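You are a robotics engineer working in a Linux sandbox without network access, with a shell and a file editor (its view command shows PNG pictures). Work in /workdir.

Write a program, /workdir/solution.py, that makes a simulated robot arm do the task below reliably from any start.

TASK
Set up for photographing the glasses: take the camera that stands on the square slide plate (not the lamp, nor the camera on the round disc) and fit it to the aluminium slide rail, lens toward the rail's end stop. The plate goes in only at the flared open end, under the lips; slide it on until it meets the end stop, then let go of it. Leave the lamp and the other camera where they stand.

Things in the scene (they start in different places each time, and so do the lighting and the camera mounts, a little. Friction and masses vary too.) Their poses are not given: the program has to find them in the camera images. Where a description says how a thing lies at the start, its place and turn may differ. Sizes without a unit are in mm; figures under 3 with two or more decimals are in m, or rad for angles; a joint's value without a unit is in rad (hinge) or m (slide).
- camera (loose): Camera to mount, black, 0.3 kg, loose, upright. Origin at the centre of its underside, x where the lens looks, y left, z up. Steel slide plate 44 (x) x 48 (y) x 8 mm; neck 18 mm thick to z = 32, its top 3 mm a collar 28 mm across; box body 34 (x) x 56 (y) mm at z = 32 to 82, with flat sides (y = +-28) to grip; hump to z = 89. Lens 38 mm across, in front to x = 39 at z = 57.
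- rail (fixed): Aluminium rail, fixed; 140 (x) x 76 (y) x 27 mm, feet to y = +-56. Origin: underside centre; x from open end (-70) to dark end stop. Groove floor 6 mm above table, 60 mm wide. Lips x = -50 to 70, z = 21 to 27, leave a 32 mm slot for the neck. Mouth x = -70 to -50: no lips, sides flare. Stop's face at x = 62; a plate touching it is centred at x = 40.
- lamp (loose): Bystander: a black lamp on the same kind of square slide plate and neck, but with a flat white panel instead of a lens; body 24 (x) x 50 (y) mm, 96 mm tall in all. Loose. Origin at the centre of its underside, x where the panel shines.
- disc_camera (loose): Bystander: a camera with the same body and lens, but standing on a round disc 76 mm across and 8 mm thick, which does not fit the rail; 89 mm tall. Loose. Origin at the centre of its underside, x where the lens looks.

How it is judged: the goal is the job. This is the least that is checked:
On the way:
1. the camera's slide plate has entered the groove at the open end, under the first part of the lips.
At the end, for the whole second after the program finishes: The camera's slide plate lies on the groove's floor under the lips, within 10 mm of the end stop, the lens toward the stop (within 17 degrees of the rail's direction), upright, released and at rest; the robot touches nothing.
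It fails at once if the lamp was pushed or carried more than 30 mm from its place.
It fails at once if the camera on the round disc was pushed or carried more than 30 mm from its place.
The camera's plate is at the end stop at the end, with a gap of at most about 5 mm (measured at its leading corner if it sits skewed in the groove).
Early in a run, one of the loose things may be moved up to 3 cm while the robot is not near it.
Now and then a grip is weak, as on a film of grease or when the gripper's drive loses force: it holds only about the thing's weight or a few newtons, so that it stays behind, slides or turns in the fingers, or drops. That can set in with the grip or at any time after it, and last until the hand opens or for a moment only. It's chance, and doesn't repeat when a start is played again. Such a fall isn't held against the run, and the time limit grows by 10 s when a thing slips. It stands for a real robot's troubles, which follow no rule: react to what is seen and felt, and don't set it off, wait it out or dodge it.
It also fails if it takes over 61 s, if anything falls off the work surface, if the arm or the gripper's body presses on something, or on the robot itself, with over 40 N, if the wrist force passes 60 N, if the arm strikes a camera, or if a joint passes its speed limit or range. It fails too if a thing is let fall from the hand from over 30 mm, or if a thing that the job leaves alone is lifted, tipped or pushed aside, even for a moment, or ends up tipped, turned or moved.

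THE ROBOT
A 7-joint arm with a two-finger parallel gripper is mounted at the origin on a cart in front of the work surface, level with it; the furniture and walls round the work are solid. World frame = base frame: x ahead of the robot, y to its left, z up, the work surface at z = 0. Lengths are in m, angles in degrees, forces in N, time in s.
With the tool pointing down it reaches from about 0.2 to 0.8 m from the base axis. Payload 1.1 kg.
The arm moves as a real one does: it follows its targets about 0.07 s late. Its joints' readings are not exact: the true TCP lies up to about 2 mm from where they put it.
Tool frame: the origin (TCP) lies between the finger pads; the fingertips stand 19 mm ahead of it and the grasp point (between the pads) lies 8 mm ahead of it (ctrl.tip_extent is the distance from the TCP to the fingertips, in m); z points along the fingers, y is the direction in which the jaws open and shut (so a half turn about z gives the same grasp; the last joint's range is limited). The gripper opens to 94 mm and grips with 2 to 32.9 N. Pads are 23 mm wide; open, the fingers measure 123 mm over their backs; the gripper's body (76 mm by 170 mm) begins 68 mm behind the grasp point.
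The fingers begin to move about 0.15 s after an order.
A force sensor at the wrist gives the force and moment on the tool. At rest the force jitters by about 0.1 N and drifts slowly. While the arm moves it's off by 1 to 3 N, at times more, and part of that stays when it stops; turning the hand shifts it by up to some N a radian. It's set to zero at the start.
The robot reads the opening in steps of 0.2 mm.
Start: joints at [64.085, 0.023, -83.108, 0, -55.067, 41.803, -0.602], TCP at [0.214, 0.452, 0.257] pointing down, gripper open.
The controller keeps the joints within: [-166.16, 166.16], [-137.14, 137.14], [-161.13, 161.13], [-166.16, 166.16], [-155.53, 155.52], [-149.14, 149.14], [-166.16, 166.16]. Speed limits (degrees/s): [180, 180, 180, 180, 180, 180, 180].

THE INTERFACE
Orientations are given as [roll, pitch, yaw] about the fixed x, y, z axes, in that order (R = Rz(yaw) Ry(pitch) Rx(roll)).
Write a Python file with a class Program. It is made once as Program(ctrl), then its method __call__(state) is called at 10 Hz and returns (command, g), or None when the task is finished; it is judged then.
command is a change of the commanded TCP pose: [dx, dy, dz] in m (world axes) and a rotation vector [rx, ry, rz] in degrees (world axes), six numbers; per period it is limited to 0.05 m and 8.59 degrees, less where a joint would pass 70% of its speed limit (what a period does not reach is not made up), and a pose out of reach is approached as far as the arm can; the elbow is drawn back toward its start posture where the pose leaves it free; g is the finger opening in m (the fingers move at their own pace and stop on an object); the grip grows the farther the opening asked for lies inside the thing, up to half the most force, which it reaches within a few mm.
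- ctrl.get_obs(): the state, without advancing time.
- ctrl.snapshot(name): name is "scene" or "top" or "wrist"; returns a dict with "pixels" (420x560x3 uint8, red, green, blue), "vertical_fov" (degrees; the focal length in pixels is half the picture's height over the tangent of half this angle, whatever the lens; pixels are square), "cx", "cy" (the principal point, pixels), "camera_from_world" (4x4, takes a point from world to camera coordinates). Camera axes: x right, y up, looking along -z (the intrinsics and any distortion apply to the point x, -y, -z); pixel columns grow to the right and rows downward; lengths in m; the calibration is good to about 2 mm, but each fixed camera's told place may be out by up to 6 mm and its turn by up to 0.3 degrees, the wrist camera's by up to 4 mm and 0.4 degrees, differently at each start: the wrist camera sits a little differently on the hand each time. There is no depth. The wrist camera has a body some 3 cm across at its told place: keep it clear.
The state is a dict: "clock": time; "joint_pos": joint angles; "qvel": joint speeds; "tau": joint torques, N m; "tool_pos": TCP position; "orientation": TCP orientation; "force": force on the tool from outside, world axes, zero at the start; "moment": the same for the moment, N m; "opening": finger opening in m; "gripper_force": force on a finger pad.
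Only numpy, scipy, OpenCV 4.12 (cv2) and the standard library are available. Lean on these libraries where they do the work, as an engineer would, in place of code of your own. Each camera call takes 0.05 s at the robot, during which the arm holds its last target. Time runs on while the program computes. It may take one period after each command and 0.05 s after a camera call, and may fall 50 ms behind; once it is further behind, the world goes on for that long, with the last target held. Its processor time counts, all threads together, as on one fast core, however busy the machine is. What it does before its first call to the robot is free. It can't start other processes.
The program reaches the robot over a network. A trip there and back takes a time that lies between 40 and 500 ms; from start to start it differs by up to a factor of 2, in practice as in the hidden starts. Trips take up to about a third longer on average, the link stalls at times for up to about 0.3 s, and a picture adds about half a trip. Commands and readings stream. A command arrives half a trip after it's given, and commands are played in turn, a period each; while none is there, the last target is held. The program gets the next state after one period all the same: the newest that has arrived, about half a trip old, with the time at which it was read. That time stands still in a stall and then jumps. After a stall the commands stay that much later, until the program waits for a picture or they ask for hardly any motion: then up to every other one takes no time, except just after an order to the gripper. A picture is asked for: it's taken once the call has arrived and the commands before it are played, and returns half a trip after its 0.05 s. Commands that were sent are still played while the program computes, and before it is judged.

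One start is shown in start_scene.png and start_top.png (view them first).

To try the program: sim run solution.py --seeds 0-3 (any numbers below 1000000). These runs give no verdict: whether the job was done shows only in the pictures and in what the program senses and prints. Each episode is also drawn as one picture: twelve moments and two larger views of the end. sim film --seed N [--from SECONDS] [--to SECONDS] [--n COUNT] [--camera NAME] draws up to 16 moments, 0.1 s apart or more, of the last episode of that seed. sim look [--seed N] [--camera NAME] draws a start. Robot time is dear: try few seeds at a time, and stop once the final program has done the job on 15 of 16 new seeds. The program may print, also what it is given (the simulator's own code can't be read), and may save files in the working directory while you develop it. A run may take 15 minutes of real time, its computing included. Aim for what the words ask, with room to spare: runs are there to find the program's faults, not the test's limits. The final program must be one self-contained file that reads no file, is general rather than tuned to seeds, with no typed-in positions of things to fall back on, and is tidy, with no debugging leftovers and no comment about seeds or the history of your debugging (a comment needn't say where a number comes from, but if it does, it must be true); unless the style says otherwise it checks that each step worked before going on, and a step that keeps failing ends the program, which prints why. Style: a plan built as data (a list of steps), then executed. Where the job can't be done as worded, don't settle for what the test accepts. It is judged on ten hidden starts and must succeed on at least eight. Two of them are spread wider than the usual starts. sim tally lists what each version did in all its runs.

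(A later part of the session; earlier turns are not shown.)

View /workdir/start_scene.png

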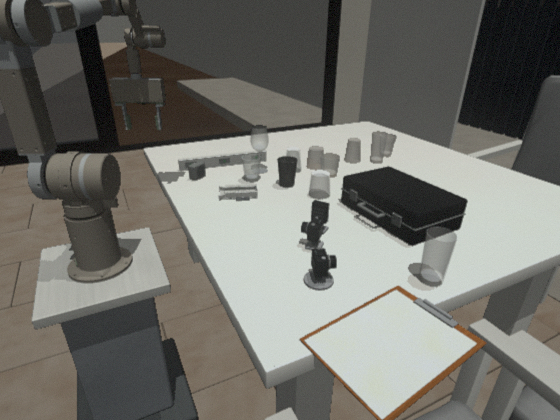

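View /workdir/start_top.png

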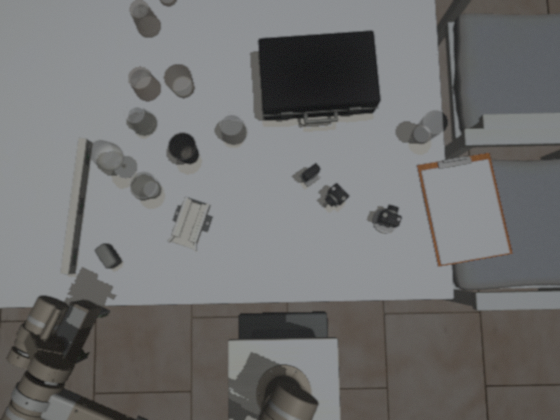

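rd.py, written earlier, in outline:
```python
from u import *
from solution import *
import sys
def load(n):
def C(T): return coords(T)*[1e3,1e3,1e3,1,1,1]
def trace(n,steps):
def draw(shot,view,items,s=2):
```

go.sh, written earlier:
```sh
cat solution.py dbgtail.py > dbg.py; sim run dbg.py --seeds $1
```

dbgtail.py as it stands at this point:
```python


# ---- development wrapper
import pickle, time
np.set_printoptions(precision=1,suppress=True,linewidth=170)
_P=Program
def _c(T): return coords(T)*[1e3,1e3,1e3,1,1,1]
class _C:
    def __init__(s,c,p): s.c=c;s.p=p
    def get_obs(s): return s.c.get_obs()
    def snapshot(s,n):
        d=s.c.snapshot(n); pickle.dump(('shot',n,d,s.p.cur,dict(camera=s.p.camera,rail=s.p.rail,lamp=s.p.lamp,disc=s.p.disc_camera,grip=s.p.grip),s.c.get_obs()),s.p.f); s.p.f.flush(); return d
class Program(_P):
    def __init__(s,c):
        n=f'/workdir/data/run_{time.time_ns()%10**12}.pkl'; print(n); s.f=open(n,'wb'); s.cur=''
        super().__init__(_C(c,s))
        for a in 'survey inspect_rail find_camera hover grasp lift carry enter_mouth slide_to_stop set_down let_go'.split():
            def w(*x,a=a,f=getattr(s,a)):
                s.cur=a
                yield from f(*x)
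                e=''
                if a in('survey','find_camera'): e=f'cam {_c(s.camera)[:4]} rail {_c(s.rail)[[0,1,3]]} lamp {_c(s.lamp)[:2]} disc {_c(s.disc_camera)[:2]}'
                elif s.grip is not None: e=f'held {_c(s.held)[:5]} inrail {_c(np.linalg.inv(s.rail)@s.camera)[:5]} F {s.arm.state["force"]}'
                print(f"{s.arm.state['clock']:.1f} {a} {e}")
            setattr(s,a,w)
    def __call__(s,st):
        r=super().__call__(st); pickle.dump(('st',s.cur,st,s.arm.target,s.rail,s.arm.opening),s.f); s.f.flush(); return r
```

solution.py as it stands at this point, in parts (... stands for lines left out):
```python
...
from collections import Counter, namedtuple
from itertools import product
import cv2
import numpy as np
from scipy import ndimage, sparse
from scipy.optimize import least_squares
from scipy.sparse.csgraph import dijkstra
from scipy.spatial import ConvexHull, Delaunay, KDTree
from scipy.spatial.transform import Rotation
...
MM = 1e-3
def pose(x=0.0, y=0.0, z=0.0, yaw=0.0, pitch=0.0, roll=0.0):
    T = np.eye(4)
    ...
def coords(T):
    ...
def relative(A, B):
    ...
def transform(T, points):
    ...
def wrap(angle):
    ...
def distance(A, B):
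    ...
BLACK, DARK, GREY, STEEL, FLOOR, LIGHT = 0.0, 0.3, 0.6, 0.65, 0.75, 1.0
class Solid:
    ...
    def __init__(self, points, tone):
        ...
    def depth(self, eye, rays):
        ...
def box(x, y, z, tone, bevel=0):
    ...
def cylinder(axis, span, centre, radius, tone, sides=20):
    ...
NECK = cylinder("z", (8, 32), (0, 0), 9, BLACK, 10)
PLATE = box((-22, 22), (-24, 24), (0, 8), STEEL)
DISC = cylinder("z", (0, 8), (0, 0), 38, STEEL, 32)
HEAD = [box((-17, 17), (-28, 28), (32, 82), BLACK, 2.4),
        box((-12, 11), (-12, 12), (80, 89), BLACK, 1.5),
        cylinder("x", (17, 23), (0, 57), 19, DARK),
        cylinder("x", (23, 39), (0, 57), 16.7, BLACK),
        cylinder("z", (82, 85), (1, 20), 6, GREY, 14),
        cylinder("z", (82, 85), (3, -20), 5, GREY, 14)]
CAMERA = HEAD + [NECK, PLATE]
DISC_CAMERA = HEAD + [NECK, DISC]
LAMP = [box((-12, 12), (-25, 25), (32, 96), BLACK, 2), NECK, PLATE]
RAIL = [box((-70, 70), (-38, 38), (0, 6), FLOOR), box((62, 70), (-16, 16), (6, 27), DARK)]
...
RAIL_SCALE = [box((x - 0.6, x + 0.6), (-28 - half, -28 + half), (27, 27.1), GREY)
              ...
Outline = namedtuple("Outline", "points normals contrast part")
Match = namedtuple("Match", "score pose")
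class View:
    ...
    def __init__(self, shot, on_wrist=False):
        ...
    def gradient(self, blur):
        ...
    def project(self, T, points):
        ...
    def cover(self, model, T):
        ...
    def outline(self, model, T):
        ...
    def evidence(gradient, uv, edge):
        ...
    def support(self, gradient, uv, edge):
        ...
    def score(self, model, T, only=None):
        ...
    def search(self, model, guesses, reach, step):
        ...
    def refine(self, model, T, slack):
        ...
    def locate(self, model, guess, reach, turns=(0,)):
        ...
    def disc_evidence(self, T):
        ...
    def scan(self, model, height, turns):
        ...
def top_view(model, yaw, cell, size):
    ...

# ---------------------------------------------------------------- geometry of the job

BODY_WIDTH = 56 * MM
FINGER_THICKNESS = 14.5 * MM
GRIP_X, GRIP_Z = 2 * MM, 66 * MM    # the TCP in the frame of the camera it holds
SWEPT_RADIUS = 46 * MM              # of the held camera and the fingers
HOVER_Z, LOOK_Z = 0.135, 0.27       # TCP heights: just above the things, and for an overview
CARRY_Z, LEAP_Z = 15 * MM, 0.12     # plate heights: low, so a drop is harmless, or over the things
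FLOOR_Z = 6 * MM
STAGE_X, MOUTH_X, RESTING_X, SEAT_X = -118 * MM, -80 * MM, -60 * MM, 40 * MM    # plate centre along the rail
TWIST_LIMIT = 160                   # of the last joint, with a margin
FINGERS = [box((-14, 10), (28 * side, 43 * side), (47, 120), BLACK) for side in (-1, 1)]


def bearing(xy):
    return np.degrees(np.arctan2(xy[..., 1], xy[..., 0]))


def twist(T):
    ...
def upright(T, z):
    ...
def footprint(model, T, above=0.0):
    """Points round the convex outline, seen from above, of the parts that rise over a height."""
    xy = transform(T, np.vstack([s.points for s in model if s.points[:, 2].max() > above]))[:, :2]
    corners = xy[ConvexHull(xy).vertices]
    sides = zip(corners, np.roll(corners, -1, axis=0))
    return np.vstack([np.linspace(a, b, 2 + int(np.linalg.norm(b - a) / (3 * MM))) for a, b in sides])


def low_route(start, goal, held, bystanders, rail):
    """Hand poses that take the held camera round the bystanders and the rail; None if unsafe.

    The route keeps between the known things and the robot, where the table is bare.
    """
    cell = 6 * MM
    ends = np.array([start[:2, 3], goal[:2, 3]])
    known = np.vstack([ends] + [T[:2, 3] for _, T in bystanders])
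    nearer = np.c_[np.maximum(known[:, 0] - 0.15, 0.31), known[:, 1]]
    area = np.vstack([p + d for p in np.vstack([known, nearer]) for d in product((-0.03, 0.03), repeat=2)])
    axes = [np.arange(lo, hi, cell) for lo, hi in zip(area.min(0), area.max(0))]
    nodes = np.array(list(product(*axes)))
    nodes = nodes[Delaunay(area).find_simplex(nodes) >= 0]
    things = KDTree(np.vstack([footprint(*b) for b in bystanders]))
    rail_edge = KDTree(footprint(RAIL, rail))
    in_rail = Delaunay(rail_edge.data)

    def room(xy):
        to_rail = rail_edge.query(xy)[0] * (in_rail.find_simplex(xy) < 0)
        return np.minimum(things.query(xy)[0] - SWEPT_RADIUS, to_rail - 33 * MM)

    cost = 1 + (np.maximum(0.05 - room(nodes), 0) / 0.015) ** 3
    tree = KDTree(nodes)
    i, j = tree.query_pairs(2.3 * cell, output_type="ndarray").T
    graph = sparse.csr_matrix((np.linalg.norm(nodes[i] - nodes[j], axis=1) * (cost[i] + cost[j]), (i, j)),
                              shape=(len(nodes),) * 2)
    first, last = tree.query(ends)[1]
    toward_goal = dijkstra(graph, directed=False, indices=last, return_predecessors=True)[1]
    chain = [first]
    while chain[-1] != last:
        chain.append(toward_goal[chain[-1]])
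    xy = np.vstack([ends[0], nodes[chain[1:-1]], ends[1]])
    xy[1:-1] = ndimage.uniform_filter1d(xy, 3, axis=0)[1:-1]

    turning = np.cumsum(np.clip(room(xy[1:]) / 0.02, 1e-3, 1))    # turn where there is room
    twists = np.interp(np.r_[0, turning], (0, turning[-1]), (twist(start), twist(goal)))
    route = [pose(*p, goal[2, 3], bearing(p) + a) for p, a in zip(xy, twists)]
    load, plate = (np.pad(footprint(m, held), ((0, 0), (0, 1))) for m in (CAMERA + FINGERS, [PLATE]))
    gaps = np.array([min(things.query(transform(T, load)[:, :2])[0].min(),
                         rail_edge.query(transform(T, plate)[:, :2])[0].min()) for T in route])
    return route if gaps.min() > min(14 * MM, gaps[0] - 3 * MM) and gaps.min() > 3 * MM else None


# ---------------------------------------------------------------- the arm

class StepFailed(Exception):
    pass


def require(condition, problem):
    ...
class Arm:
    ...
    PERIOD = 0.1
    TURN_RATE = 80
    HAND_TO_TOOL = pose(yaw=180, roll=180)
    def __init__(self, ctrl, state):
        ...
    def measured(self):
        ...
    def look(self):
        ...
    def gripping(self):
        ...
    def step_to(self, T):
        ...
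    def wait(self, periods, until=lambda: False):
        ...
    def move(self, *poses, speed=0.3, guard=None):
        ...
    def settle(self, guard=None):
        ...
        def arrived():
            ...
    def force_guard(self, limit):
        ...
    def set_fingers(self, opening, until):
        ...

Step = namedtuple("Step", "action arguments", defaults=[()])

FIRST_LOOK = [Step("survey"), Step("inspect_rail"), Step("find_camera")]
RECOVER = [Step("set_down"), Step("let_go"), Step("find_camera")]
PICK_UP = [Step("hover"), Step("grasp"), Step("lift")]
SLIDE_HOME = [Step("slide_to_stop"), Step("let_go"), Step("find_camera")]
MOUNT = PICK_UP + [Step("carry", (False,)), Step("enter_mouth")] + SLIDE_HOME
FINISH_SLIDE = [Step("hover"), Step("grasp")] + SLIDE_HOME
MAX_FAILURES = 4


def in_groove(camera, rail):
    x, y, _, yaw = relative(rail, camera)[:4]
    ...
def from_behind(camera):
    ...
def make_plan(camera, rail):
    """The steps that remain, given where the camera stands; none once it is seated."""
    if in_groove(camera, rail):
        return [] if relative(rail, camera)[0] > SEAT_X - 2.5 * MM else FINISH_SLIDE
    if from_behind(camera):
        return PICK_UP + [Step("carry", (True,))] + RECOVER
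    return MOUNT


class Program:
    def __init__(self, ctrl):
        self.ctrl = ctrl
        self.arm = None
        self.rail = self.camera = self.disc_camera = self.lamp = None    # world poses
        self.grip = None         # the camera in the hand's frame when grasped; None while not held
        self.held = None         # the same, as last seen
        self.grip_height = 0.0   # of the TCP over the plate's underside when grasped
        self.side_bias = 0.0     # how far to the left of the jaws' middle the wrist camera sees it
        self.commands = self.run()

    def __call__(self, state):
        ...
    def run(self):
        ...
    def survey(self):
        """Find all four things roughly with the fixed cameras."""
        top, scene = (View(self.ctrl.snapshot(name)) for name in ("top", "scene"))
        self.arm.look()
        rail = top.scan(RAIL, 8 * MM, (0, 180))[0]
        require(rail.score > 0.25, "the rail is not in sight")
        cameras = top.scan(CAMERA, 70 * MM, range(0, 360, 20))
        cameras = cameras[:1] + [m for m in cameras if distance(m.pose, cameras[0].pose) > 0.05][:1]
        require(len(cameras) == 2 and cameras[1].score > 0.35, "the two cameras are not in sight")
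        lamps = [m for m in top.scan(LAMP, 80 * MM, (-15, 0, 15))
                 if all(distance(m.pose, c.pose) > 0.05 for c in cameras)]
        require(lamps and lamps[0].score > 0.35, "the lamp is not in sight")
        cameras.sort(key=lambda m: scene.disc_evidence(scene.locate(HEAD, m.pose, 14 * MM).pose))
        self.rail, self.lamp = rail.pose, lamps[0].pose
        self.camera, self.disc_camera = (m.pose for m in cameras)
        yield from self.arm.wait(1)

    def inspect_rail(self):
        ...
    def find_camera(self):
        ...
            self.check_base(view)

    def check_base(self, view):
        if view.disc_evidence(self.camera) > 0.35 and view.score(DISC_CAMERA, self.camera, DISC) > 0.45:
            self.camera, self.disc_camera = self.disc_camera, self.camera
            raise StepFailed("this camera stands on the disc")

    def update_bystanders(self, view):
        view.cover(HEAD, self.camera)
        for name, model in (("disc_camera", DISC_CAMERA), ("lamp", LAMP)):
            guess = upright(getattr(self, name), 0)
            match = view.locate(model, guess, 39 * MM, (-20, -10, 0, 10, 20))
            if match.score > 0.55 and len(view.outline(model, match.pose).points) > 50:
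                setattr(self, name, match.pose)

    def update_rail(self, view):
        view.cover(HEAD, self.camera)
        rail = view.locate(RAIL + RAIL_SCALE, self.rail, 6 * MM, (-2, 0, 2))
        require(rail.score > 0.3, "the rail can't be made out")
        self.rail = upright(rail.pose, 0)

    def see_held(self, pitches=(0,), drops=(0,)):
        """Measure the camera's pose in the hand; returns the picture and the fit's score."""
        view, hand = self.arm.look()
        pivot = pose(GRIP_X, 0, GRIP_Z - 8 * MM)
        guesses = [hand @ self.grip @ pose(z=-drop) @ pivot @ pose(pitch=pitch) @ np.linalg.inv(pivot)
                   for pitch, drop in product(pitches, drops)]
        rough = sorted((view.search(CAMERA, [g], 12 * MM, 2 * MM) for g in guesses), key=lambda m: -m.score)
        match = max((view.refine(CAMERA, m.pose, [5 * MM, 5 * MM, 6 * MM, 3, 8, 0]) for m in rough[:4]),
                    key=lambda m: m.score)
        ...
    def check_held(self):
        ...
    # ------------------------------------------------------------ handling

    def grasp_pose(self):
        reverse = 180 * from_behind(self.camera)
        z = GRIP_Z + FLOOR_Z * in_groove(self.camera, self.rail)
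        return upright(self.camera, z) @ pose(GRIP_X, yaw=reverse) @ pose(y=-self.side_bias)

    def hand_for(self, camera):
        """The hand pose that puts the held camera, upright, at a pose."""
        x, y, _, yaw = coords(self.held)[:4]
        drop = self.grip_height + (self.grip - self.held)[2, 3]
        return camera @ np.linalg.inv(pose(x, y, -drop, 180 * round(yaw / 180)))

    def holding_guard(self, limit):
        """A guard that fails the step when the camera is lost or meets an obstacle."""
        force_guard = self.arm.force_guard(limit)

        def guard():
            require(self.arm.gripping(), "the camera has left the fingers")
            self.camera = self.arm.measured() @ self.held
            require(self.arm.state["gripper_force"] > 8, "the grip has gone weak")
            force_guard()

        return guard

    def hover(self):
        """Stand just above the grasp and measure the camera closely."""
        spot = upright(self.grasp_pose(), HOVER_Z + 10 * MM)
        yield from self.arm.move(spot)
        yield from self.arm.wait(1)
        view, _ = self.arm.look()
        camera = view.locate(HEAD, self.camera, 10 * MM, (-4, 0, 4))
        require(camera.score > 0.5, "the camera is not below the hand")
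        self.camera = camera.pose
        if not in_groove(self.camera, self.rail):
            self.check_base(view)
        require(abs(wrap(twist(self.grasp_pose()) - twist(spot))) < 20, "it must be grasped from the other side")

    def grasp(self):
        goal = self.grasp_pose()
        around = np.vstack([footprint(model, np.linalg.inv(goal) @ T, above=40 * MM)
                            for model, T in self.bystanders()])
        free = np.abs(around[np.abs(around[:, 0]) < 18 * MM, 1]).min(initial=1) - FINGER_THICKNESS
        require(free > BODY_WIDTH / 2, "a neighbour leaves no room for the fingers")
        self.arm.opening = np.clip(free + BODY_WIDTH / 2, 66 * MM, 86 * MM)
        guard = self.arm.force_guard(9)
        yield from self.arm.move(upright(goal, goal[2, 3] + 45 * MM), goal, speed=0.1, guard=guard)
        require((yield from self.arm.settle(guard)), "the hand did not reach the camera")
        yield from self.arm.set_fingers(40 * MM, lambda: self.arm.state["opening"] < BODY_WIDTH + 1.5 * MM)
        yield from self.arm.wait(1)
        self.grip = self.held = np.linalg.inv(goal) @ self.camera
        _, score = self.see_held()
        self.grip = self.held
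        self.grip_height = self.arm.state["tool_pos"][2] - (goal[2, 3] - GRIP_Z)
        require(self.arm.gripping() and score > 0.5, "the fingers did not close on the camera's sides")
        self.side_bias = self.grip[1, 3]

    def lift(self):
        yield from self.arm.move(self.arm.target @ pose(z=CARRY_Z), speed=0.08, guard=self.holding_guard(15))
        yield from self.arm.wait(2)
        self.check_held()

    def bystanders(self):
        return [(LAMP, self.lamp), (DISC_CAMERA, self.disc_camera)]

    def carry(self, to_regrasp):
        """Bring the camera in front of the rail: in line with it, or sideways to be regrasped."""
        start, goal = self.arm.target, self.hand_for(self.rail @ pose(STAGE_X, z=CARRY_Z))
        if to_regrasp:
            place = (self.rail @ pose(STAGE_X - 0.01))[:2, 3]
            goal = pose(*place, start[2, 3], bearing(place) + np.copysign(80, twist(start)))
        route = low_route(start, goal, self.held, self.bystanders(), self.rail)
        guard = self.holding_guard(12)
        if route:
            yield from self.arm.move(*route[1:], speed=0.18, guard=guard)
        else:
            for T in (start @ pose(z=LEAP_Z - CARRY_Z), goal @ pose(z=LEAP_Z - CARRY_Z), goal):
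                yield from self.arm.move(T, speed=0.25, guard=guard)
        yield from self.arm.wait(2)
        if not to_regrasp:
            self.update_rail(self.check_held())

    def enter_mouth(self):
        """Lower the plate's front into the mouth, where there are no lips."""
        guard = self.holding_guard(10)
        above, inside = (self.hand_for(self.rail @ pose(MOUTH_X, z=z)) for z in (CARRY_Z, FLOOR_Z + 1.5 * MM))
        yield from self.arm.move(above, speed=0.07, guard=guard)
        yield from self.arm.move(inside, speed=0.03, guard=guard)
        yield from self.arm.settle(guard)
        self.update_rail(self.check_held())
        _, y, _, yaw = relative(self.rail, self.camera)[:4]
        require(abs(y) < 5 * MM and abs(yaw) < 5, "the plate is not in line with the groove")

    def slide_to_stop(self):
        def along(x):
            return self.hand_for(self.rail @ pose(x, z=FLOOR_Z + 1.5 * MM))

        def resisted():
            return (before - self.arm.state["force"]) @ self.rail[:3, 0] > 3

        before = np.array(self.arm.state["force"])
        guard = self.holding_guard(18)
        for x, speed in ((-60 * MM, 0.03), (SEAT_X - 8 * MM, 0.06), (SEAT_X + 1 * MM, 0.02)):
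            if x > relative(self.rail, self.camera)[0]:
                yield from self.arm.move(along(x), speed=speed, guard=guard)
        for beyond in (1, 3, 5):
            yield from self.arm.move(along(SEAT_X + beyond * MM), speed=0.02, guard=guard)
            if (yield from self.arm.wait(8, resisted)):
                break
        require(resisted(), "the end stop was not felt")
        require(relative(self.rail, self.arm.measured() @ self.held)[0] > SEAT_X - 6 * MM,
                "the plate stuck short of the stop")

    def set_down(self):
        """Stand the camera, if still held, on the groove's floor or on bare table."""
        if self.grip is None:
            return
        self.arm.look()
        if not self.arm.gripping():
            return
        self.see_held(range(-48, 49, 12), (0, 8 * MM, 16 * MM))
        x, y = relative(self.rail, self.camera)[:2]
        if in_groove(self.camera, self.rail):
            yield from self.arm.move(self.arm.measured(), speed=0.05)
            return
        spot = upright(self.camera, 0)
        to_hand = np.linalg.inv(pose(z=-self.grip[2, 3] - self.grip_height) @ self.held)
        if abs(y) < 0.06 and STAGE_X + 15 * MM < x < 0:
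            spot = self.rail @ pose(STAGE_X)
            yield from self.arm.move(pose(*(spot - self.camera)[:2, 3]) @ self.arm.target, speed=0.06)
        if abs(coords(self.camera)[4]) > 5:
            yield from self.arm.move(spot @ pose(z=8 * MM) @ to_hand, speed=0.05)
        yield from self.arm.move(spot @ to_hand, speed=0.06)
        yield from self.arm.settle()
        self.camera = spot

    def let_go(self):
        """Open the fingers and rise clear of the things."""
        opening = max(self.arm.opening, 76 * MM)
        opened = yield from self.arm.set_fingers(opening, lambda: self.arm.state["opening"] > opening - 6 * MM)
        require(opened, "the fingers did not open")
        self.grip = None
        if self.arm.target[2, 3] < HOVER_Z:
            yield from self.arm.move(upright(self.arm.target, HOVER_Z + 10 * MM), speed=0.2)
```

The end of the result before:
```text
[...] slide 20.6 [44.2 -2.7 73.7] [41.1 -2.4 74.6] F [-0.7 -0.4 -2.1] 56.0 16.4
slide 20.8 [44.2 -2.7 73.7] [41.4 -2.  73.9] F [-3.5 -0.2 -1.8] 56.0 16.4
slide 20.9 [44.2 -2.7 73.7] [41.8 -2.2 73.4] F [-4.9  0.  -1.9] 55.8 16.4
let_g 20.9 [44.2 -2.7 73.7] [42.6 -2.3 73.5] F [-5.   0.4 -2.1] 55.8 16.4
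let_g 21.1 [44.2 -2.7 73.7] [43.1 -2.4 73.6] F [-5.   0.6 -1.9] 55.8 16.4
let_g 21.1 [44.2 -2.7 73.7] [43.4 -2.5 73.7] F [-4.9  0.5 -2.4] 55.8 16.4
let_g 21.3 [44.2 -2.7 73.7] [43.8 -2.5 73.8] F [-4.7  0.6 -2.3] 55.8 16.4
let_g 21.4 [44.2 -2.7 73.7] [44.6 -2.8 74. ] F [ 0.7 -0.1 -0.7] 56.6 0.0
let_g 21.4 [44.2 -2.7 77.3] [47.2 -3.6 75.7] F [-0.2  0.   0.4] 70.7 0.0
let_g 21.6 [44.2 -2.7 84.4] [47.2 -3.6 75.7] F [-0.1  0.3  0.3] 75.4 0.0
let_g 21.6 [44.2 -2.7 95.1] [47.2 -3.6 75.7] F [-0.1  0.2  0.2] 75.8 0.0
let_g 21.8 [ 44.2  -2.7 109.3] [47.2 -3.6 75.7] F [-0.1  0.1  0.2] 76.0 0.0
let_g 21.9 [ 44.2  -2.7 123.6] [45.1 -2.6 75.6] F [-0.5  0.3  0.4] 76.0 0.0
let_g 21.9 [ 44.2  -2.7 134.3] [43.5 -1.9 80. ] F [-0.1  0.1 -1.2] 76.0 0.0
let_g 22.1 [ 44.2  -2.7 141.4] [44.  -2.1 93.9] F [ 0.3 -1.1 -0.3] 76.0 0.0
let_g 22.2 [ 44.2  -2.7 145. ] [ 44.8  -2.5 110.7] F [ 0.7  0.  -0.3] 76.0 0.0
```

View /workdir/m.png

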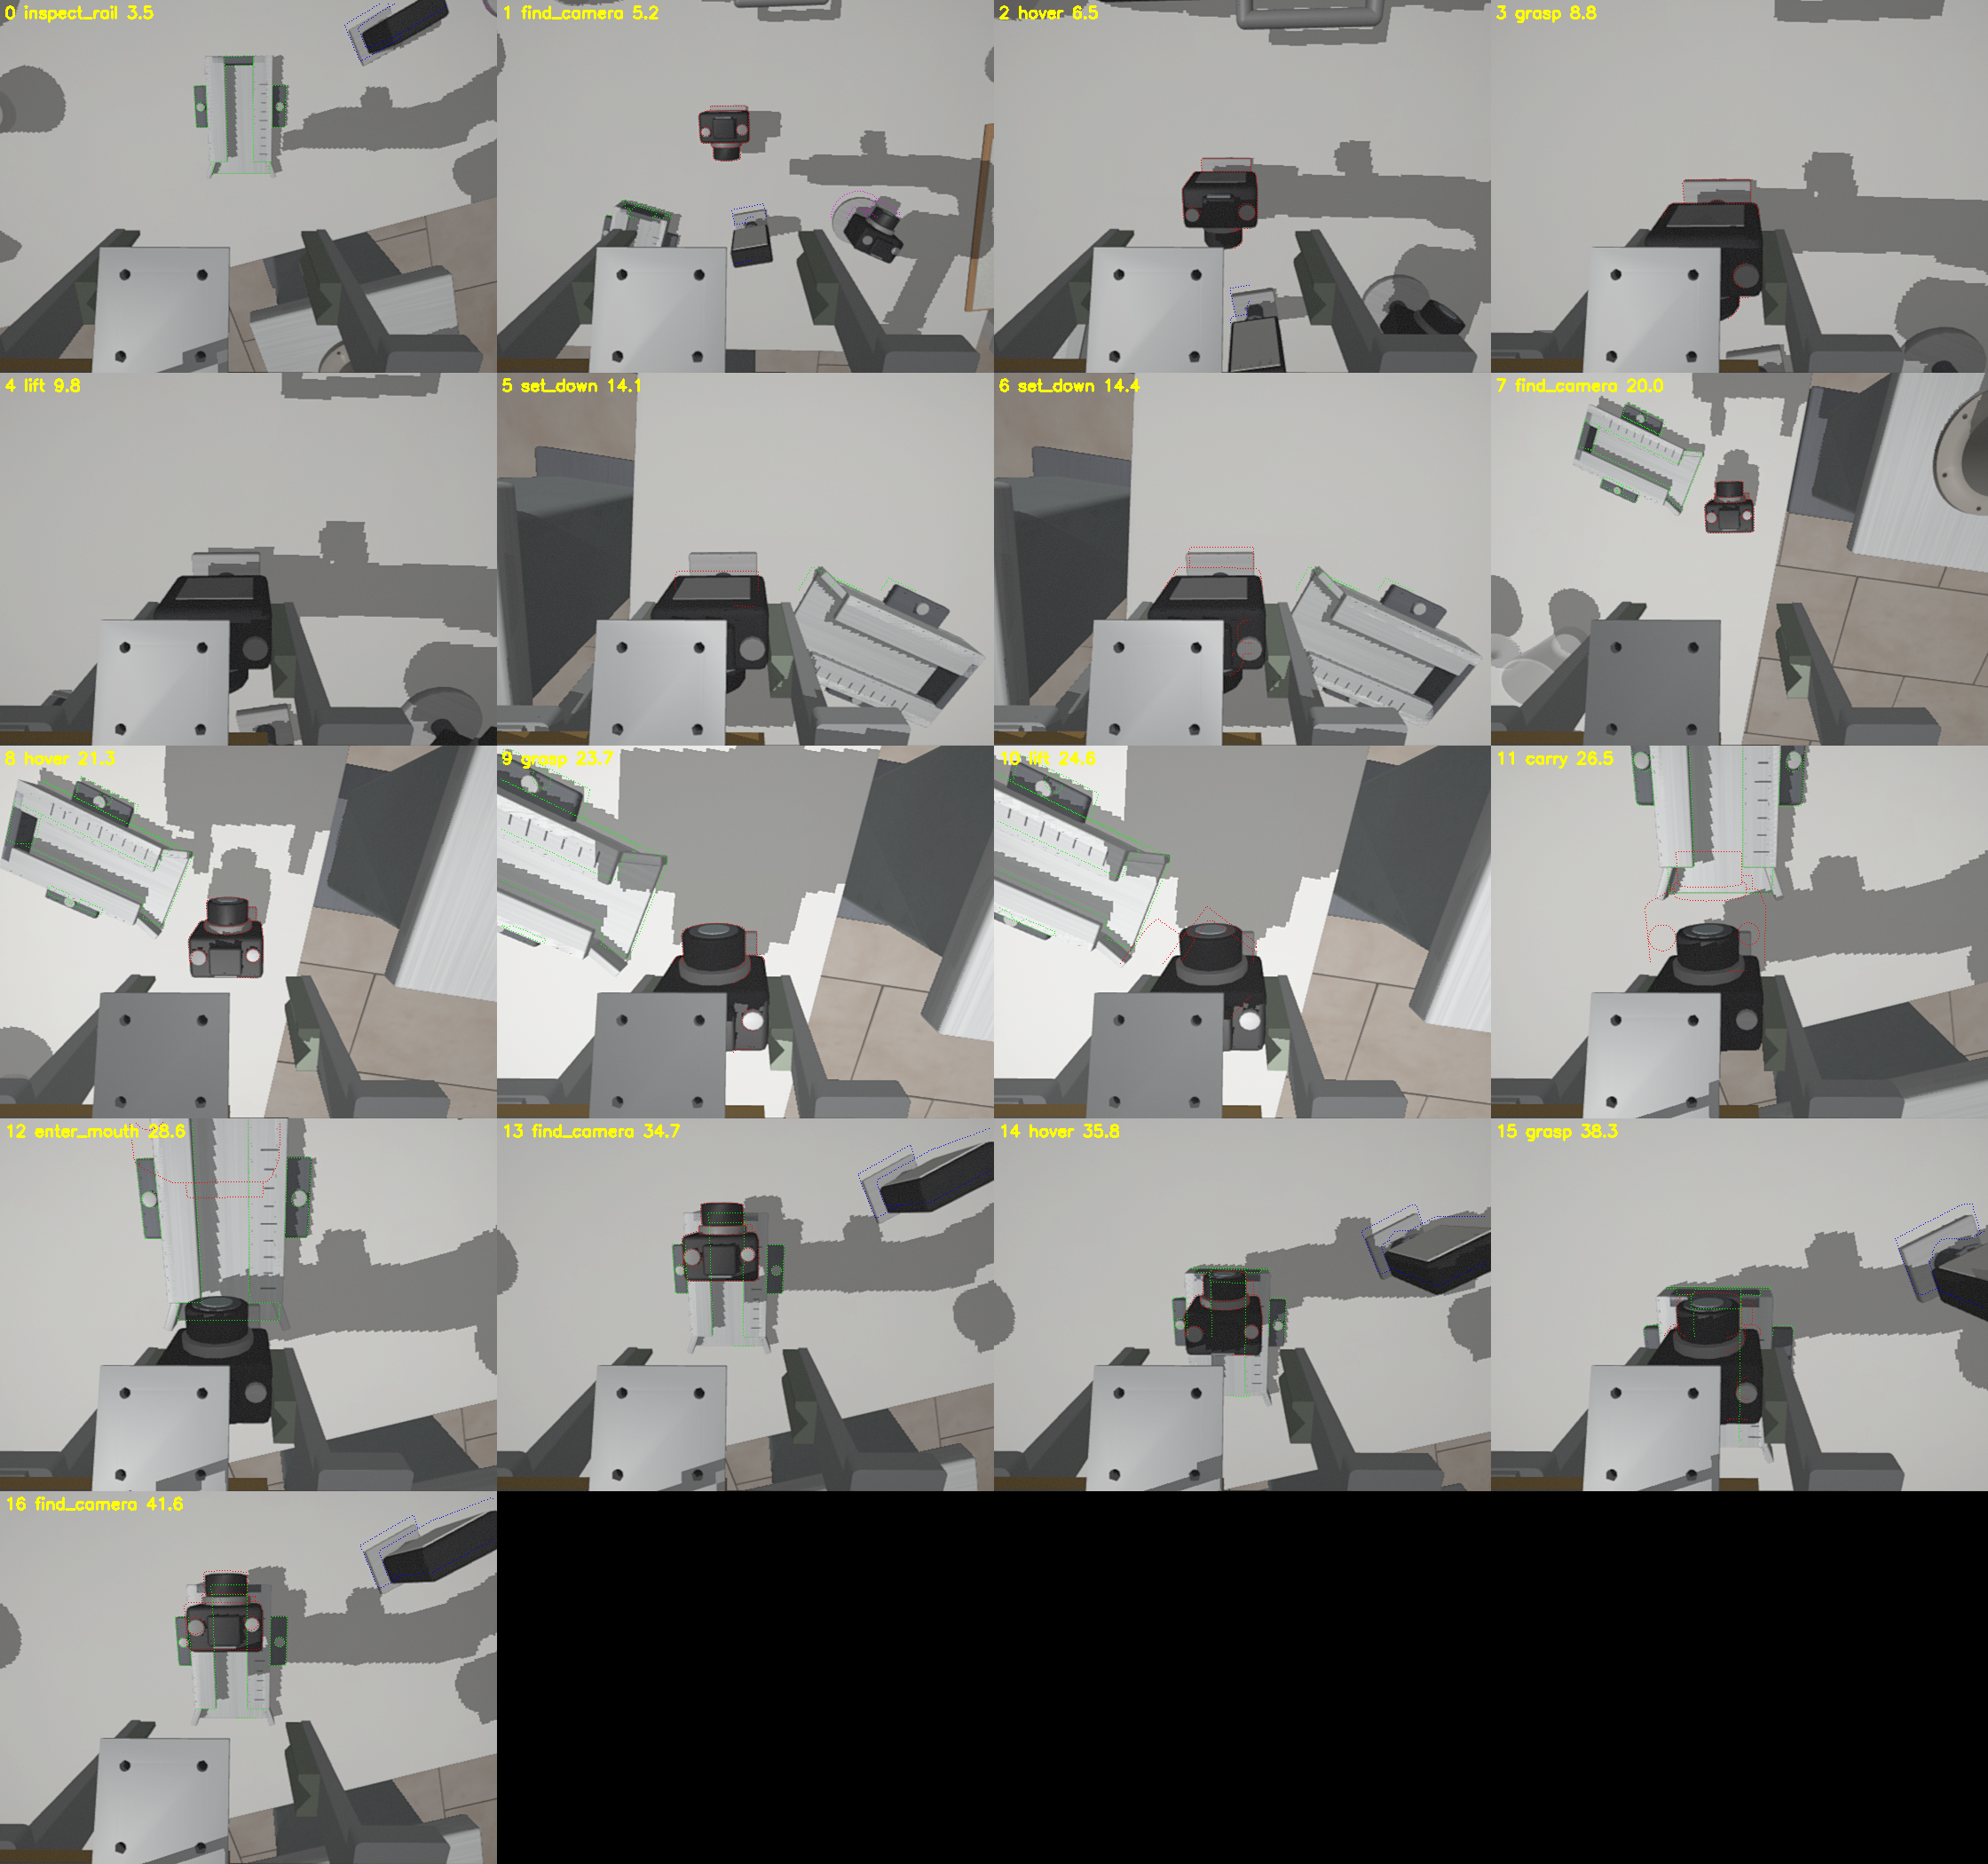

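```bash
cd /workdir; python3 - <<'E'
s=open('solution.py').read()
def between(a,b,new):
    global s
    i=s.index(a);j=s.index(b,i);s=s[:i]+new+s[j:]
def rep(a,b):
    global s
    assert s.count(a)==1,(a,s.count(a)); s=s.replace(a,b)
between("def low_route(","# ---------------------------------------------------------------- the arm",'''class Floor:
    """The bare table between the known things and the robot, for carrying the camera low."""

    CELL = 6 * MM

    def __init__(self, ends, bystanders, rail):
        known = np.array([T[:2, 3] for T in [*ends, *(T for _, T in bystanders)]])
        nearer = np.c_[np.maximum(known[:, 0] - 0.15, 0.33), known[:, 1]]
        area = np.vstack([p + d for p in np.vstack([known, nearer]) for d in product((-0.03, 0.03), repeat=2)])
        nodes = np.array(list(product(*(np.arange(a, b, self.CELL) for a, b in zip(area.min(0), area.max(0))))))
        self.nodes = nodes[Delaunay(area).find_simplex(nodes) >= 0]
        self.things = KDTree(np.vstack([footprint(*b) for b in bystanders]))
        self.rail = KDTree(np.vstack([footprint([part], rail) for part in RAIL + [FLARE]]))
        self.under_rail = Delaunay(footprint(RAIL[:1], rail))

    def room(self, xy):
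        """The clearance of the held camera at these places, whichever way it is turned."""
        to_rail = self.rail.query(xy)[0] * (self.under_rail.find_simplex(xy) < 0)
        return np.minimum(self.things.query(xy)[0] - SWEPT_RADIUS, to_rail - PLATE_RADIUS)

    def open_spot(self, near):
        """The closest place with room to turn the camera and grasp it again."""
        shortfall = np.maximum(30 * MM - self.room(self.nodes), 0)
        return self.nodes[np.argmin(np.linalg.norm(self.nodes - near[:2, 3], axis=1) + 10 * shortfall)]

    def route(self, start, goal, held):
        """Hand poses that lead round the bystanders and the rail; None if there is no safe way."""
        nodes, ends = self.nodes, np.array([start[:2, 3], goal[:2, 3]])
        cost = 1 + (np.maximum(0.05 - self.room(nodes), 0) / 0.015) ** 3
        tree = KDTree(nodes)
        i, j = tree.query_pairs(2.3 * self.CELL, output_type="ndarray").T
        weights = np.linalg.norm(nodes[i] - nodes[j], axis=1) * (cost[i] + cost[j])
        graph = sparse.csr_matrix((weights, (i, j)), shape=(len(nodes),) * 2)
        first, last = tree.query(ends)[1]
        toward_goal = dijkstra(graph, directed=False, indices=last, return_predecessors=True)[1]
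        chain = [first]
        while chain[-1] != last:
            chain.append(toward_goal[chain[-1]])
        xy = np.vstack([ends[0], nodes[chain[1:-1]], ends[1]])
        xy[1:-1] = ndimage.uniform_filter1d(xy, 3, axis=0)[1:-1]

        turning = np.r_[0, np.cumsum(np.clip(self.room(xy[1:]) / 0.02, 1e-3, 1))]    # turn where there is room
        twists = np.interp(turning, (0, turning[-1]), (twist(start), twist(goal)))
        route = [pose(*p, goal[2, 3], bearing(p) + a) for p, a in zip(xy, twists)]
        load, plate = (np.pad(footprint(m, held), ((0, 0), (0, 1))) for m in (CAMERA + FINGERS, [PLATE]))
        gaps = [min(self.things.query(transform(T, load)[:, :2])[0].min(),
                    self.rail.query(transform(T, plate)[:, :2])[0].min() + 4 * MM) for T in route]
        return route[1:] if min(gaps) > np.clip(gaps[0] - 3 * MM, 3 * MM, 14 * MM) else None


''')
rep("HOVER_Z, LOOK_Z = 0.135,","PLATE_RADIUS = 33 * MM\nHOVER_Z, LOOK_Z = 0.145,")
s=s.replace("HOVER_Z + 10 * MM","HOVER_Z").replace("self.arm.target[2, 3] < HOVER_Z:","self.arm.target[2, 3] < HOVER_Z - 5 * MM:")
rep("FINGERS = [","FLARE = box((-72, -50), (-46, 46), (0, 27), LIGHT)\nFINGERS = [")
between("    def carry(","    def enter_mouth",'''    def carry(self, goal, floor):
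        route = floor.route(self.arm.target, goal, self.held)
        if route:
            yield from self.arm.move(*route, speed=0.18, guard=self.holding_guard(12))
        else:
            rise = pose(z=LEAP_Z - CARRY_Z)
            for T in (rise @ self.arm.target, rise @ goal, goal):
                yield from self.arm.move(T, speed=0.25, guard=self.follow_held)
        yield from self.arm.wait(2)

    def turn_camera(self):
        """Turn the camera at an open spot, so that it can be grasped from the lens's side."""
        start = self.arm.target
        floor = Floor([start], self.bystanders(), self.rail)
        spot = floor.open_spot(start)
        yield from self.carry(pose(*spot, start[2, 3], bearing(spot) + np.copysign(60, twist(start))), floor)

    def bring_to_rail(self):
        goal = self.hand_for(self.rail @ pose(STAGE_X, z=CARRY_Z))
        yield from self.carry(goal, Floor([self.arm.target, goal], self.bystanders(), self.rail))
        self.update_rail(self.check_held())

''')
rep('Step("carry", (False,))','Step("bring_to_rail")');rep('Step("carry", (True,))','Step("turn_camera")')
between("    def hand_for(","    def hover(",'''    def hand_for(self, camera):
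        """The hand pose that puts the held camera, taken to be upright, at a pose."""
        x, y, _, yaw = coords(self.held @ pose(z=GRIP_Z - 8 * MM))[:4]
        drop = self.grip_height + (self.grip - self.held)[2, 3]
        return camera @ np.linalg.inv(pose(x, y, -drop, 180 * round(yaw / 180)))

    def follow_held(self):
        """A guard that tracks the held camera and fails the step when it is lost."""
        require(self.arm.gripping(), "the camera has left the fingers")
        self.camera = self.arm.measured() @ self.held

    def holding_guard(self, limit):
        """A guard that also fails the step when the grip weakens or an obstacle is met."""
        force_guard = self.arm.force_guard(limit)

        def guard():
            self.follow_held()
            require(self.arm.state["gripper_force"] > 8, "the grip has gone weak")
            force_guard()

        return guard

''')
between("    def slide_to_stop(","    def set_down(",'''    def slide_to_stop(self):
        """Slide until the stop is felt. Pushing on would tilt the camera in the fingers."""
        def along(x, z=1.5 * MM):
            return self.hand_for(self.rail @ pose(x, z=FLOOR_Z + z))

        def progress():
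            return relative(along(0), self.arm.measured())[0]

        def at_stop():
            push = (before - self.arm.state["force"]) @ self.rail[:3, 0]
            return push > 2.5 and progress() > SEAT_X - 4 * MM

        before = np.array(self.arm.state["force"])
        guard = self.holding_guard(18)
        for x, speed in ((RESTING_X, 0.03), (SEAT_X - 8 * MM, 0.06)):
            if x > progress():
                yield from self.arm.move(along(x), speed=speed, guard=guard)
        for x in SEAT_X + np.array([0, 1.5, 3, 5]) * MM:
            yield from self.arm.move(along(x), speed=0.02, guard=guard)
            if (yield from self.arm.wait(10, at_stop)):
                break
        require(at_stop(), "the end stop was not felt")
        yield from self.arm.move(along(min(x, progress() + 0.5 * MM), 0), speed=0.02)

''')
rep('''        opening = max(self.arm.opening, 76 * MM)
''','''        if self.arm.gripping():    # ease the grip first, so that the camera settles without a jolt
            for inside in (2, 1, 0.5, 0, -1):
                self.arm.opening = BODY_WIDTH - inside * MM
                yield from self.arm.wait(1)
        opening = self.finger_room(self.arm.target)
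''')
between("        around = np.vstack","        guard = self.arm.force_guard(9)",'''        self.arm.opening = self.finger_room(goal)
''')
rep('''    def hover(self):''','''    def finger_room(self, hand):
        """An opening that shares the space beside the fingers between the camera and its neighbours."""
        around = np.vstack([footprint(model, np.linalg.inv(hand) @ T, above=40 * MM)
                            for model, T in self.bystanders()])
        free = np.abs(around[np.abs(around[:, 0]) < 18 * MM, 1]).min(initial=1) - FINGER_THICKNESS
        return np.clip(free + BODY_WIDTH / 2, 66 * MM, 86 * MM)

    def hover(self):''')
rep("> opening - 6 * MM)","> opening - 4 * MM)")
between("    def update_bystanders(","    def update_rail(",'''    def update_bystanders(self, view):
        """Measure them in the wrist picture, or else see from the side whether they have moved."""
        view.cover(HEAD, self.camera)
        scene = None
        for name, model in (("disc_camera", DISC_CAMERA), ("lamp", LAMP)):
            guess, turns = upright(getattr(self, name), 0), (0, -10, 10, -20, 20)
            match = view.locate(model, guess, 39 * MM, turns)
            if match.score < 0.55 or len(view.outline(model, match.pose).points) < 50:
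                scene = scene or View(self.ctrl.snapshot("scene"))
                bias = self.scene_bias[model is LAMP]
                match = scene.locate(model, bias @ guess, 36 * MM, turns)
                if match.score < max(0.5, scene.locate(model, bias @ guess, 4 * MM).score + 0.1):
                    continue
                match = Match(match.score, np.linalg.inv(bias) @ match.pose)
            if distance(match.pose, self.camera) > 0.055:
                setattr(self, name, match.pose)

''')
rep("bias = self.scene_bias[model is LAMP]","bias = self.scene_bias")
rep('''        cameras.sort(key=lambda m: scene.disc_evidence(scene.locate(HEAD, m.pose, 14 * MM).pose))
        self.rail, self.lamp = rail.pose, lamps[0].pose
        self.camera, self.disc_camera = (m.pose for m in cameras)
''','''        from_side = [scene.locate(HEAD, m.pose, 22 * MM) for m in cameras]
        order = np.argsort([scene.disc_evidence(m.pose) for m in from_side])
        self.camera, self.disc_camera = (cameras[k].pose for k in order)
        self.rail, self.lamp = rail.pose, lamps[0].pose
        clearest = np.argmax([m.score for m in from_side])
        self.scene_bias = pose(*(from_side[clearest].pose - cameras[clearest].pose)[:2, 3])
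''')
rep("        self.grip = None         #","        self.scene_bias = None   # how far the scene camera sees things from where the top one does\n        self.grip = None         #")
open('solution.py','w').write(s)
E
sed -i 's/lift carry enter/lift turn_camera bring_to_rail enter/' dbgtail.py
cat > t3.py <<'E'
from rd import *
import time
rng=np.random.default_rng(0)
class Ct:
    def snapshot(s,n): return d[['top','scene','wrist'].index(n)]
class A:
    def look(s):pass
    def wait(s,n): return []
for f in sorted(glob.glob('data/sv*')):
    d=pickle.load(open(f,'rb'));p=Program(Ct());p.arm=A();list(p.survey());r=[]
    for k in range(12):
        cam=upright(p.camera,.081)@pose(yaw=30*k)
        if from_behind(cam): continue
        t=time.process_time();g=p.rail@pose(STAGE_X,z=.081);r.append(int(bool(Floor([cam,g],p.bystanders(),p.rail).route(cam,g,pose(z=-.066)))))
    print(C(p.camera)[:2],C(p.scene_bias)[:2],r,round(time.process_time()-t,2))
E
python3 t3.py; sh go.sh 3-6
```

```text
[ 500.6 -230.4] [-2.8  2.4] [1, 1, 1, 1, 1, 1, 1, 1, 1, 1] 0.04
[642.9 -76.7] [-6.9  4.8] [0, 0, 0, 0, 0, 0, 0, 0, 0, 0, 1] 0.03
[674.9 -16.2] [ 0.1 -1.8] [1, 1, 1, 1, 1, 1, 1, 1, 1, 1] 0.04
[ 479.1 -105.8] [1.7 1.1] [1, 1, 1, 1, 1, 1, 1, 1, 1, 1] 0.03
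[ 674.9 -250.5] [3.6 8.5] [1, 1, 1, 1, 1, 1, 1, 1, 1, 1] 0.03
[ 484.7 -200.6] [-5.4 -2.5] [1, 1, 1, 1, 1, 1, 1, 1, 1, 1] 0.04
[ 514.9 -204.2] [5.6 2.7] [1, 1, 1, 1, 1, 1, 1, 1, 1, 1] 0.03
[599.1 -28.5] [-6.3  6.6] [1, 1, 1, 1, 1, 1, 1, 1, 1, 1] 0.03
[ 599.8 -159. ] [9.3 8.1] [1, 1, 1, 1, 1, 1, 1, 1, 1, 1] 0.04
[ 444.6 -237.8] [ 0.9 -3.3] [1, 1, 1, 1, 1, 1, 1, 1, 1, 1] 0.05
[ 568.7 -129.3] [-1.  -6.4] [1, 1, 1, 1, 1, 1, 1, 1, 1, 1, 1] 0.05
[515.9 -64.1] [-5.   0.6] [1, 1, 1, 1, 1, 1, 1, 1, 1, 1] 0.04
seed 3: ran (34.83 s, 0.6 s of it while the program computed)
  peaks (forces smoothed over 0.04 s; joint_speed as a share of its limit): {'wrist_N': 8.01, 'joint_speed': 0.45}
  printed:
    /workdir/data/run_517775439214.pkl
    1.2 survey cam [ 500.6 -230.4    0.   166.3] rail [593.8 106.4  17.6] lamp [ 478.2 -129.8] disc [ 667.7 -138.8]
    3.3 inspect_rail 
    5.1 find_camera cam [ 521.6 -233.6   -2.4  165.5] rail [594.5 112.2  17.1] lamp [ 477.3 -124.1] disc [ 668.9 -133.7]
    6.4 hover 
    8.6 grasp held [   2.4    0.2  -67.6 -180.     1.1] inrail [-170.8 -308.7   -0.9  147.7    1.2] F [-0.1 -0.3 -0.2]
    9.4 lift held [   2.5    0.2  -67.5 -180.     1.1] inrail [-171.3 -308.3   13.   147.7    1.1] F [-0.6 -0.5 -3.8]
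    10.7 turn_camera held [   2.5    0.2  -67.5 -180.     1.1] inrail [-168.5 -308.8   17.5 -170.5    1.3] F [ 0.4 -0.3 -4.4]
    12.0 set_down held [  2.5   0.2 -67.6 180.    1.1] inrail [-168.  -306.9    0.  -161.1    0. ] F [ 0.3  0.1 -4.2]
    13.8 let_go 
    16.8 find_camera cam [ 527.8 -229.5   -3.4 -143.7] rail [594.5 112.2  17.1] lamp [ 478.8 -124.6] disc [ 668.9 -133.7]
    18.4 hover 
    20.4 grasp held [ -3.8  -0.1 -66.2   0.5   0.8] inrail [-162.6 -305.9    0.1 -159.9    0.7] F [-0.8 -0.  -0.1]
    21.3 lift held [ -3.9  -0.2 -66.    0.6   0.9] inrail [-162.1 -305.2   15.  -159.7    0.8] F [-0.6 -0.3 -3.9]
    24.9 bring_to_rail held [ -3.8  -0.2 -65.8   0.6   0.9] inrail [-119.3   -0.3   18.5    0.7    0.7] F [ 0.1 -0.3 -3.9]
    26.8 enter_mouth held [ -3.9  -0.2 -65.7   0.6   1. ] inrail [-79.6   0.8   9.    0.3   0.8] F [ 0.3 -0.2 -4. ]
    30.7 slide_to_stop held [ -3.9  -0.2 -65.7   0.6   1. ] inrail [36.3  0.   8.5  0.6  0.9] F [-2.9 -1.4 -3.7]
    32.5 let_go 
    33.4 find_camera cam [630.7 123.2   5.4  17.3] rail [594.3 112.   17.2] lamp [ 478.8 -124.6] disc [ 668.9 -133.7]
    Camera mounted: 1.9 mm from the stop, -0.1 mm off centre, turned 0.0 degrees.
seed 4: ran (37.15 s, 0.6 s of it while the program computed)
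  peaks (forces smoothed over 0.04 s; joint_speed as a share of its limit): {'wrist_N': 5.48, 'joint_speed': 0.23}
  printed:
    /workdir/data/run_517849767337.pkl
    1.5 survey cam [ 479.1 -105.8    0.   -29.9] rail [691.3 132.2 -18.1] lamp [ 643.8 -142.4] disc [ 458.3 -289.2]
    3.9 inspect_rail 
    5.7 find_camera cam [ 504.2 -116.2   -5.9  -29.5] rail [698.  131.6 -17.2] lamp [ 643.8 -142.4] disc [ 466.9 -293.9]
    7.5 hover 
    9.8 grasp held [ -2.5  -0.1 -70.4   0.4   0.9] inrail [-113.6 -293.8   -4.1  -11.5    0.9] F [0.4 0.6 0.2]
    10.8 lift held [ -2.5  -0.1 -70.4   0.5   0.9] inrail [-113.6 -293.8   10.7  -11.5    0.9] F [ 0.4  1.1 -4. ]
    13.6 bring_to_rail held [ -2.5  -0.2 -70.4   0.4   1. ] inrail [-121.4    2.8   11.5    0.9    0.9] F [ 0.3  1.6 -3.8]
    15.7 enter_mouth held [ -2.5  -0.2 -70.3   0.5   0.9] inrail [-79.8   1.    4.7   0.2   0.8] F [ 0.4  0.7 -3.8]
    19.7 slide_to_stop held [ -2.5  -0.2 -70.3   0.5   0.9] inrail [35.   0.5  4.5  0.5  0.8] F [-2.9  1.7 -3.8]
    21.6 let_go 
    22.7 find_camera cam [734.1 123.   -0.2 -17. ] rail [698.1 131.5 -17.2] lamp [ 643.8 -142.4] disc [ 466.9 -293.9]
    23.9 hover 
    26.2 grasp held [ -4.1   0.1 -70.3   0.4   1.7] inrail [34.2  2.6  1.9  1.1  1.6] F [1.1 1.2 1.2]
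    31.7 s: slide_to_stop failed: the end stop was not felt
    32.8 set_down held [-10.6  -0.4 -72.1   0.7   2.2] inrail [37.5  0.   2.9  0.7  2.1] F [-0.1  1.6 -0.5]
    34.7 let_go 
    35.7 find_camera cam [736.7 120.1   0.8 -16.9] rail [698.  131.5 -17.1] lamp [ 643.8 -142.4] disc [ 466.9 -293.9]
    Camera mounted: -0.4 mm from the stop, 0.4 mm off centre, turned 0.2 degrees.
seed 5: ran (31.59 s, 0.53 s of it while the program computed)
  peaks (forces smoothed over 0.04 s; joint_speed as a share of its limit): {'wrist_N': 7.46, 'joint_speed': 0.38}
  printed:
    /workdir/data/run_517771423011.pkl
    1.3 survey cam [ 674.9  -16.2    0.  -131.3] rail [564.3 121.3  -3. ] lamp [ 511.5 -276.9] disc [ 468.2 -114.9]
    3.4 inspect_rail 
    6.0 find_camera cam [ 648.8   -3.6   -5.8 -131.9] rail [568.6 120.5  -3.4] lamp [ 511.5 -276.9] disc [ 468.2 -114.9]
    7.6 hover 
    9.8 grasp held [ -3.1  -1.  -69.5   0.3   0.8] inrail [  89.4 -117.1   -3.3 -127.7    0.7] F [ 1.6 -2.5  4.2]
    10.7 lift held [ -3.1  -1.  -69.4   0.2   0.9] inrail [  89.  -116.5   11.5 -127.7    0.7] F [ 0.3 -0.7 -3.3]
    13.7 bring_to_rail held [ -3.2  -1.  -69.4   0.2   0.9] inrail [-120.    -1.2   14.1    0.3    0.7] F [ 0.5 -0.6 -3.4]
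    15.7 enter_mouth held [ -3.2  -1.  -69.5   0.2   0.8] inrail [-80.2   0.4   5.1  -0.    0.7] F [ 0.7 -0.4 -3.4]
    19.6 slide_to_stop held [ -3.2  -1.  -69.5   0.2   0.8] inrail [35.7  0.4  5.2  0.2  0.7] F [-3.2 -0.4 -3.1]
    21.5 let_go 
    22.5 find_camera cam [606.  119.6   2.1  -3.2] rail [568.6 120.9  -3.3] lamp [ 511.5 -276.9] disc [ 468.2 -114.9]
    23.7 hover 
    26.0 grasp held [ -4.2  -0.9 -69.4   0.2   1.5] inrail [34.8  0.9  2.8  0.4  1.4] F [ 0.9 -0.5 -0.2]
    27.3 slide_to_stop held [ -4.2  -0.9 -69.4   0.2   1.5] inrail [34.8  0.9  2.9  0.4  1.4] F [-2.7  0.4 -3. ]
    29.1 let_go 
    30.2 find_camera cam [606.9 119.7   1.5  -3.1] rail [568.6 121.1  -3.5] lamp [ 511.5 -276.9] disc [ 468.2 -114.9]
    Camera mounted: 1.7 mm from the stop, 1.0 mm off centre, turned 0.4 degrees.
seed 6: ran (26.07 s, 0.47 s of it while the program computed)
  peaks (forces smoothed over 0.04 s; joint_speed as a share of its limit): {'wrist_N': 9.0, 'joint_speed': 0.43}
  printed:
    /workdir/data/run_517595214535.pkl
    1.4 survey cam [ 674.9 -250.5    0.   109.3] rail [480.2 135.    2.7] lamp [ 489.7 -102.4] disc [ 473.5 -275.4]
    3.4 inspect_rail 
    6.1 find_camera cam [ 698.7 -252.1   -4.7  109. ] rail [480.7 136.    3. ] lamp [ 489.7 -102.4] disc [ 468.7 -274.5]
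    7.8 hover 
    10.2 grasp held [ -3.7  -1.3 -64.6   0.6   1.5] inrail [ 198.4 -399.6    1.2  106.9    1.3] F [-1.3  0.3 -0.3]
    11.1 lift held [ -3.6  -1.3 -64.4   0.6   1.5] inrail [ 199.4 -400.    16.1  106.9    1.3] F [-1.1 -0.2 -2.5]
    15.6 bring_to_rail held [ -3.5  -1.3 -64.7   0.6   1.2] inrail [-121.9    2.3   17.2    1.     1.1] F [ 0.3 -0.4 -2.4]
    17.6 enter_mouth held [ -3.4  -1.3 -64.7   0.6   1.1] inrail [-80.3   0.6   9.8   0.4   1. ] F [ 0.4 -0.3 -2.6]
    21.8 slide_to_stop held [ -3.4  -1.3 -64.7   0.6   1.1] inrail [31.4  0.3  7.5  0.7  1.2] F [-4.3 -1.1 -2.9]
    23.6 let_go 
    24.7 find_camera cam [518.8 139.2   6.7   3.2] rail [481.1 136.4   2.4] lamp [ 489.7 -102.4] disc [ 468.7 -274.5]
    Camera mounted: 2.2 mm from the stop, 1.2 mm off centre, turned 0.9 degrees.
seed 3 drawn, picture: /workdir/pics/film_21_3.png
seed 4 drawn, picture: /workdir/pics/film_21_4.png
seed 5 drawn, picture: /workdir/pics/film_21_5.png
seed 6 drawn, picture: /workdir/pics/film_21_6.png
4 run
```

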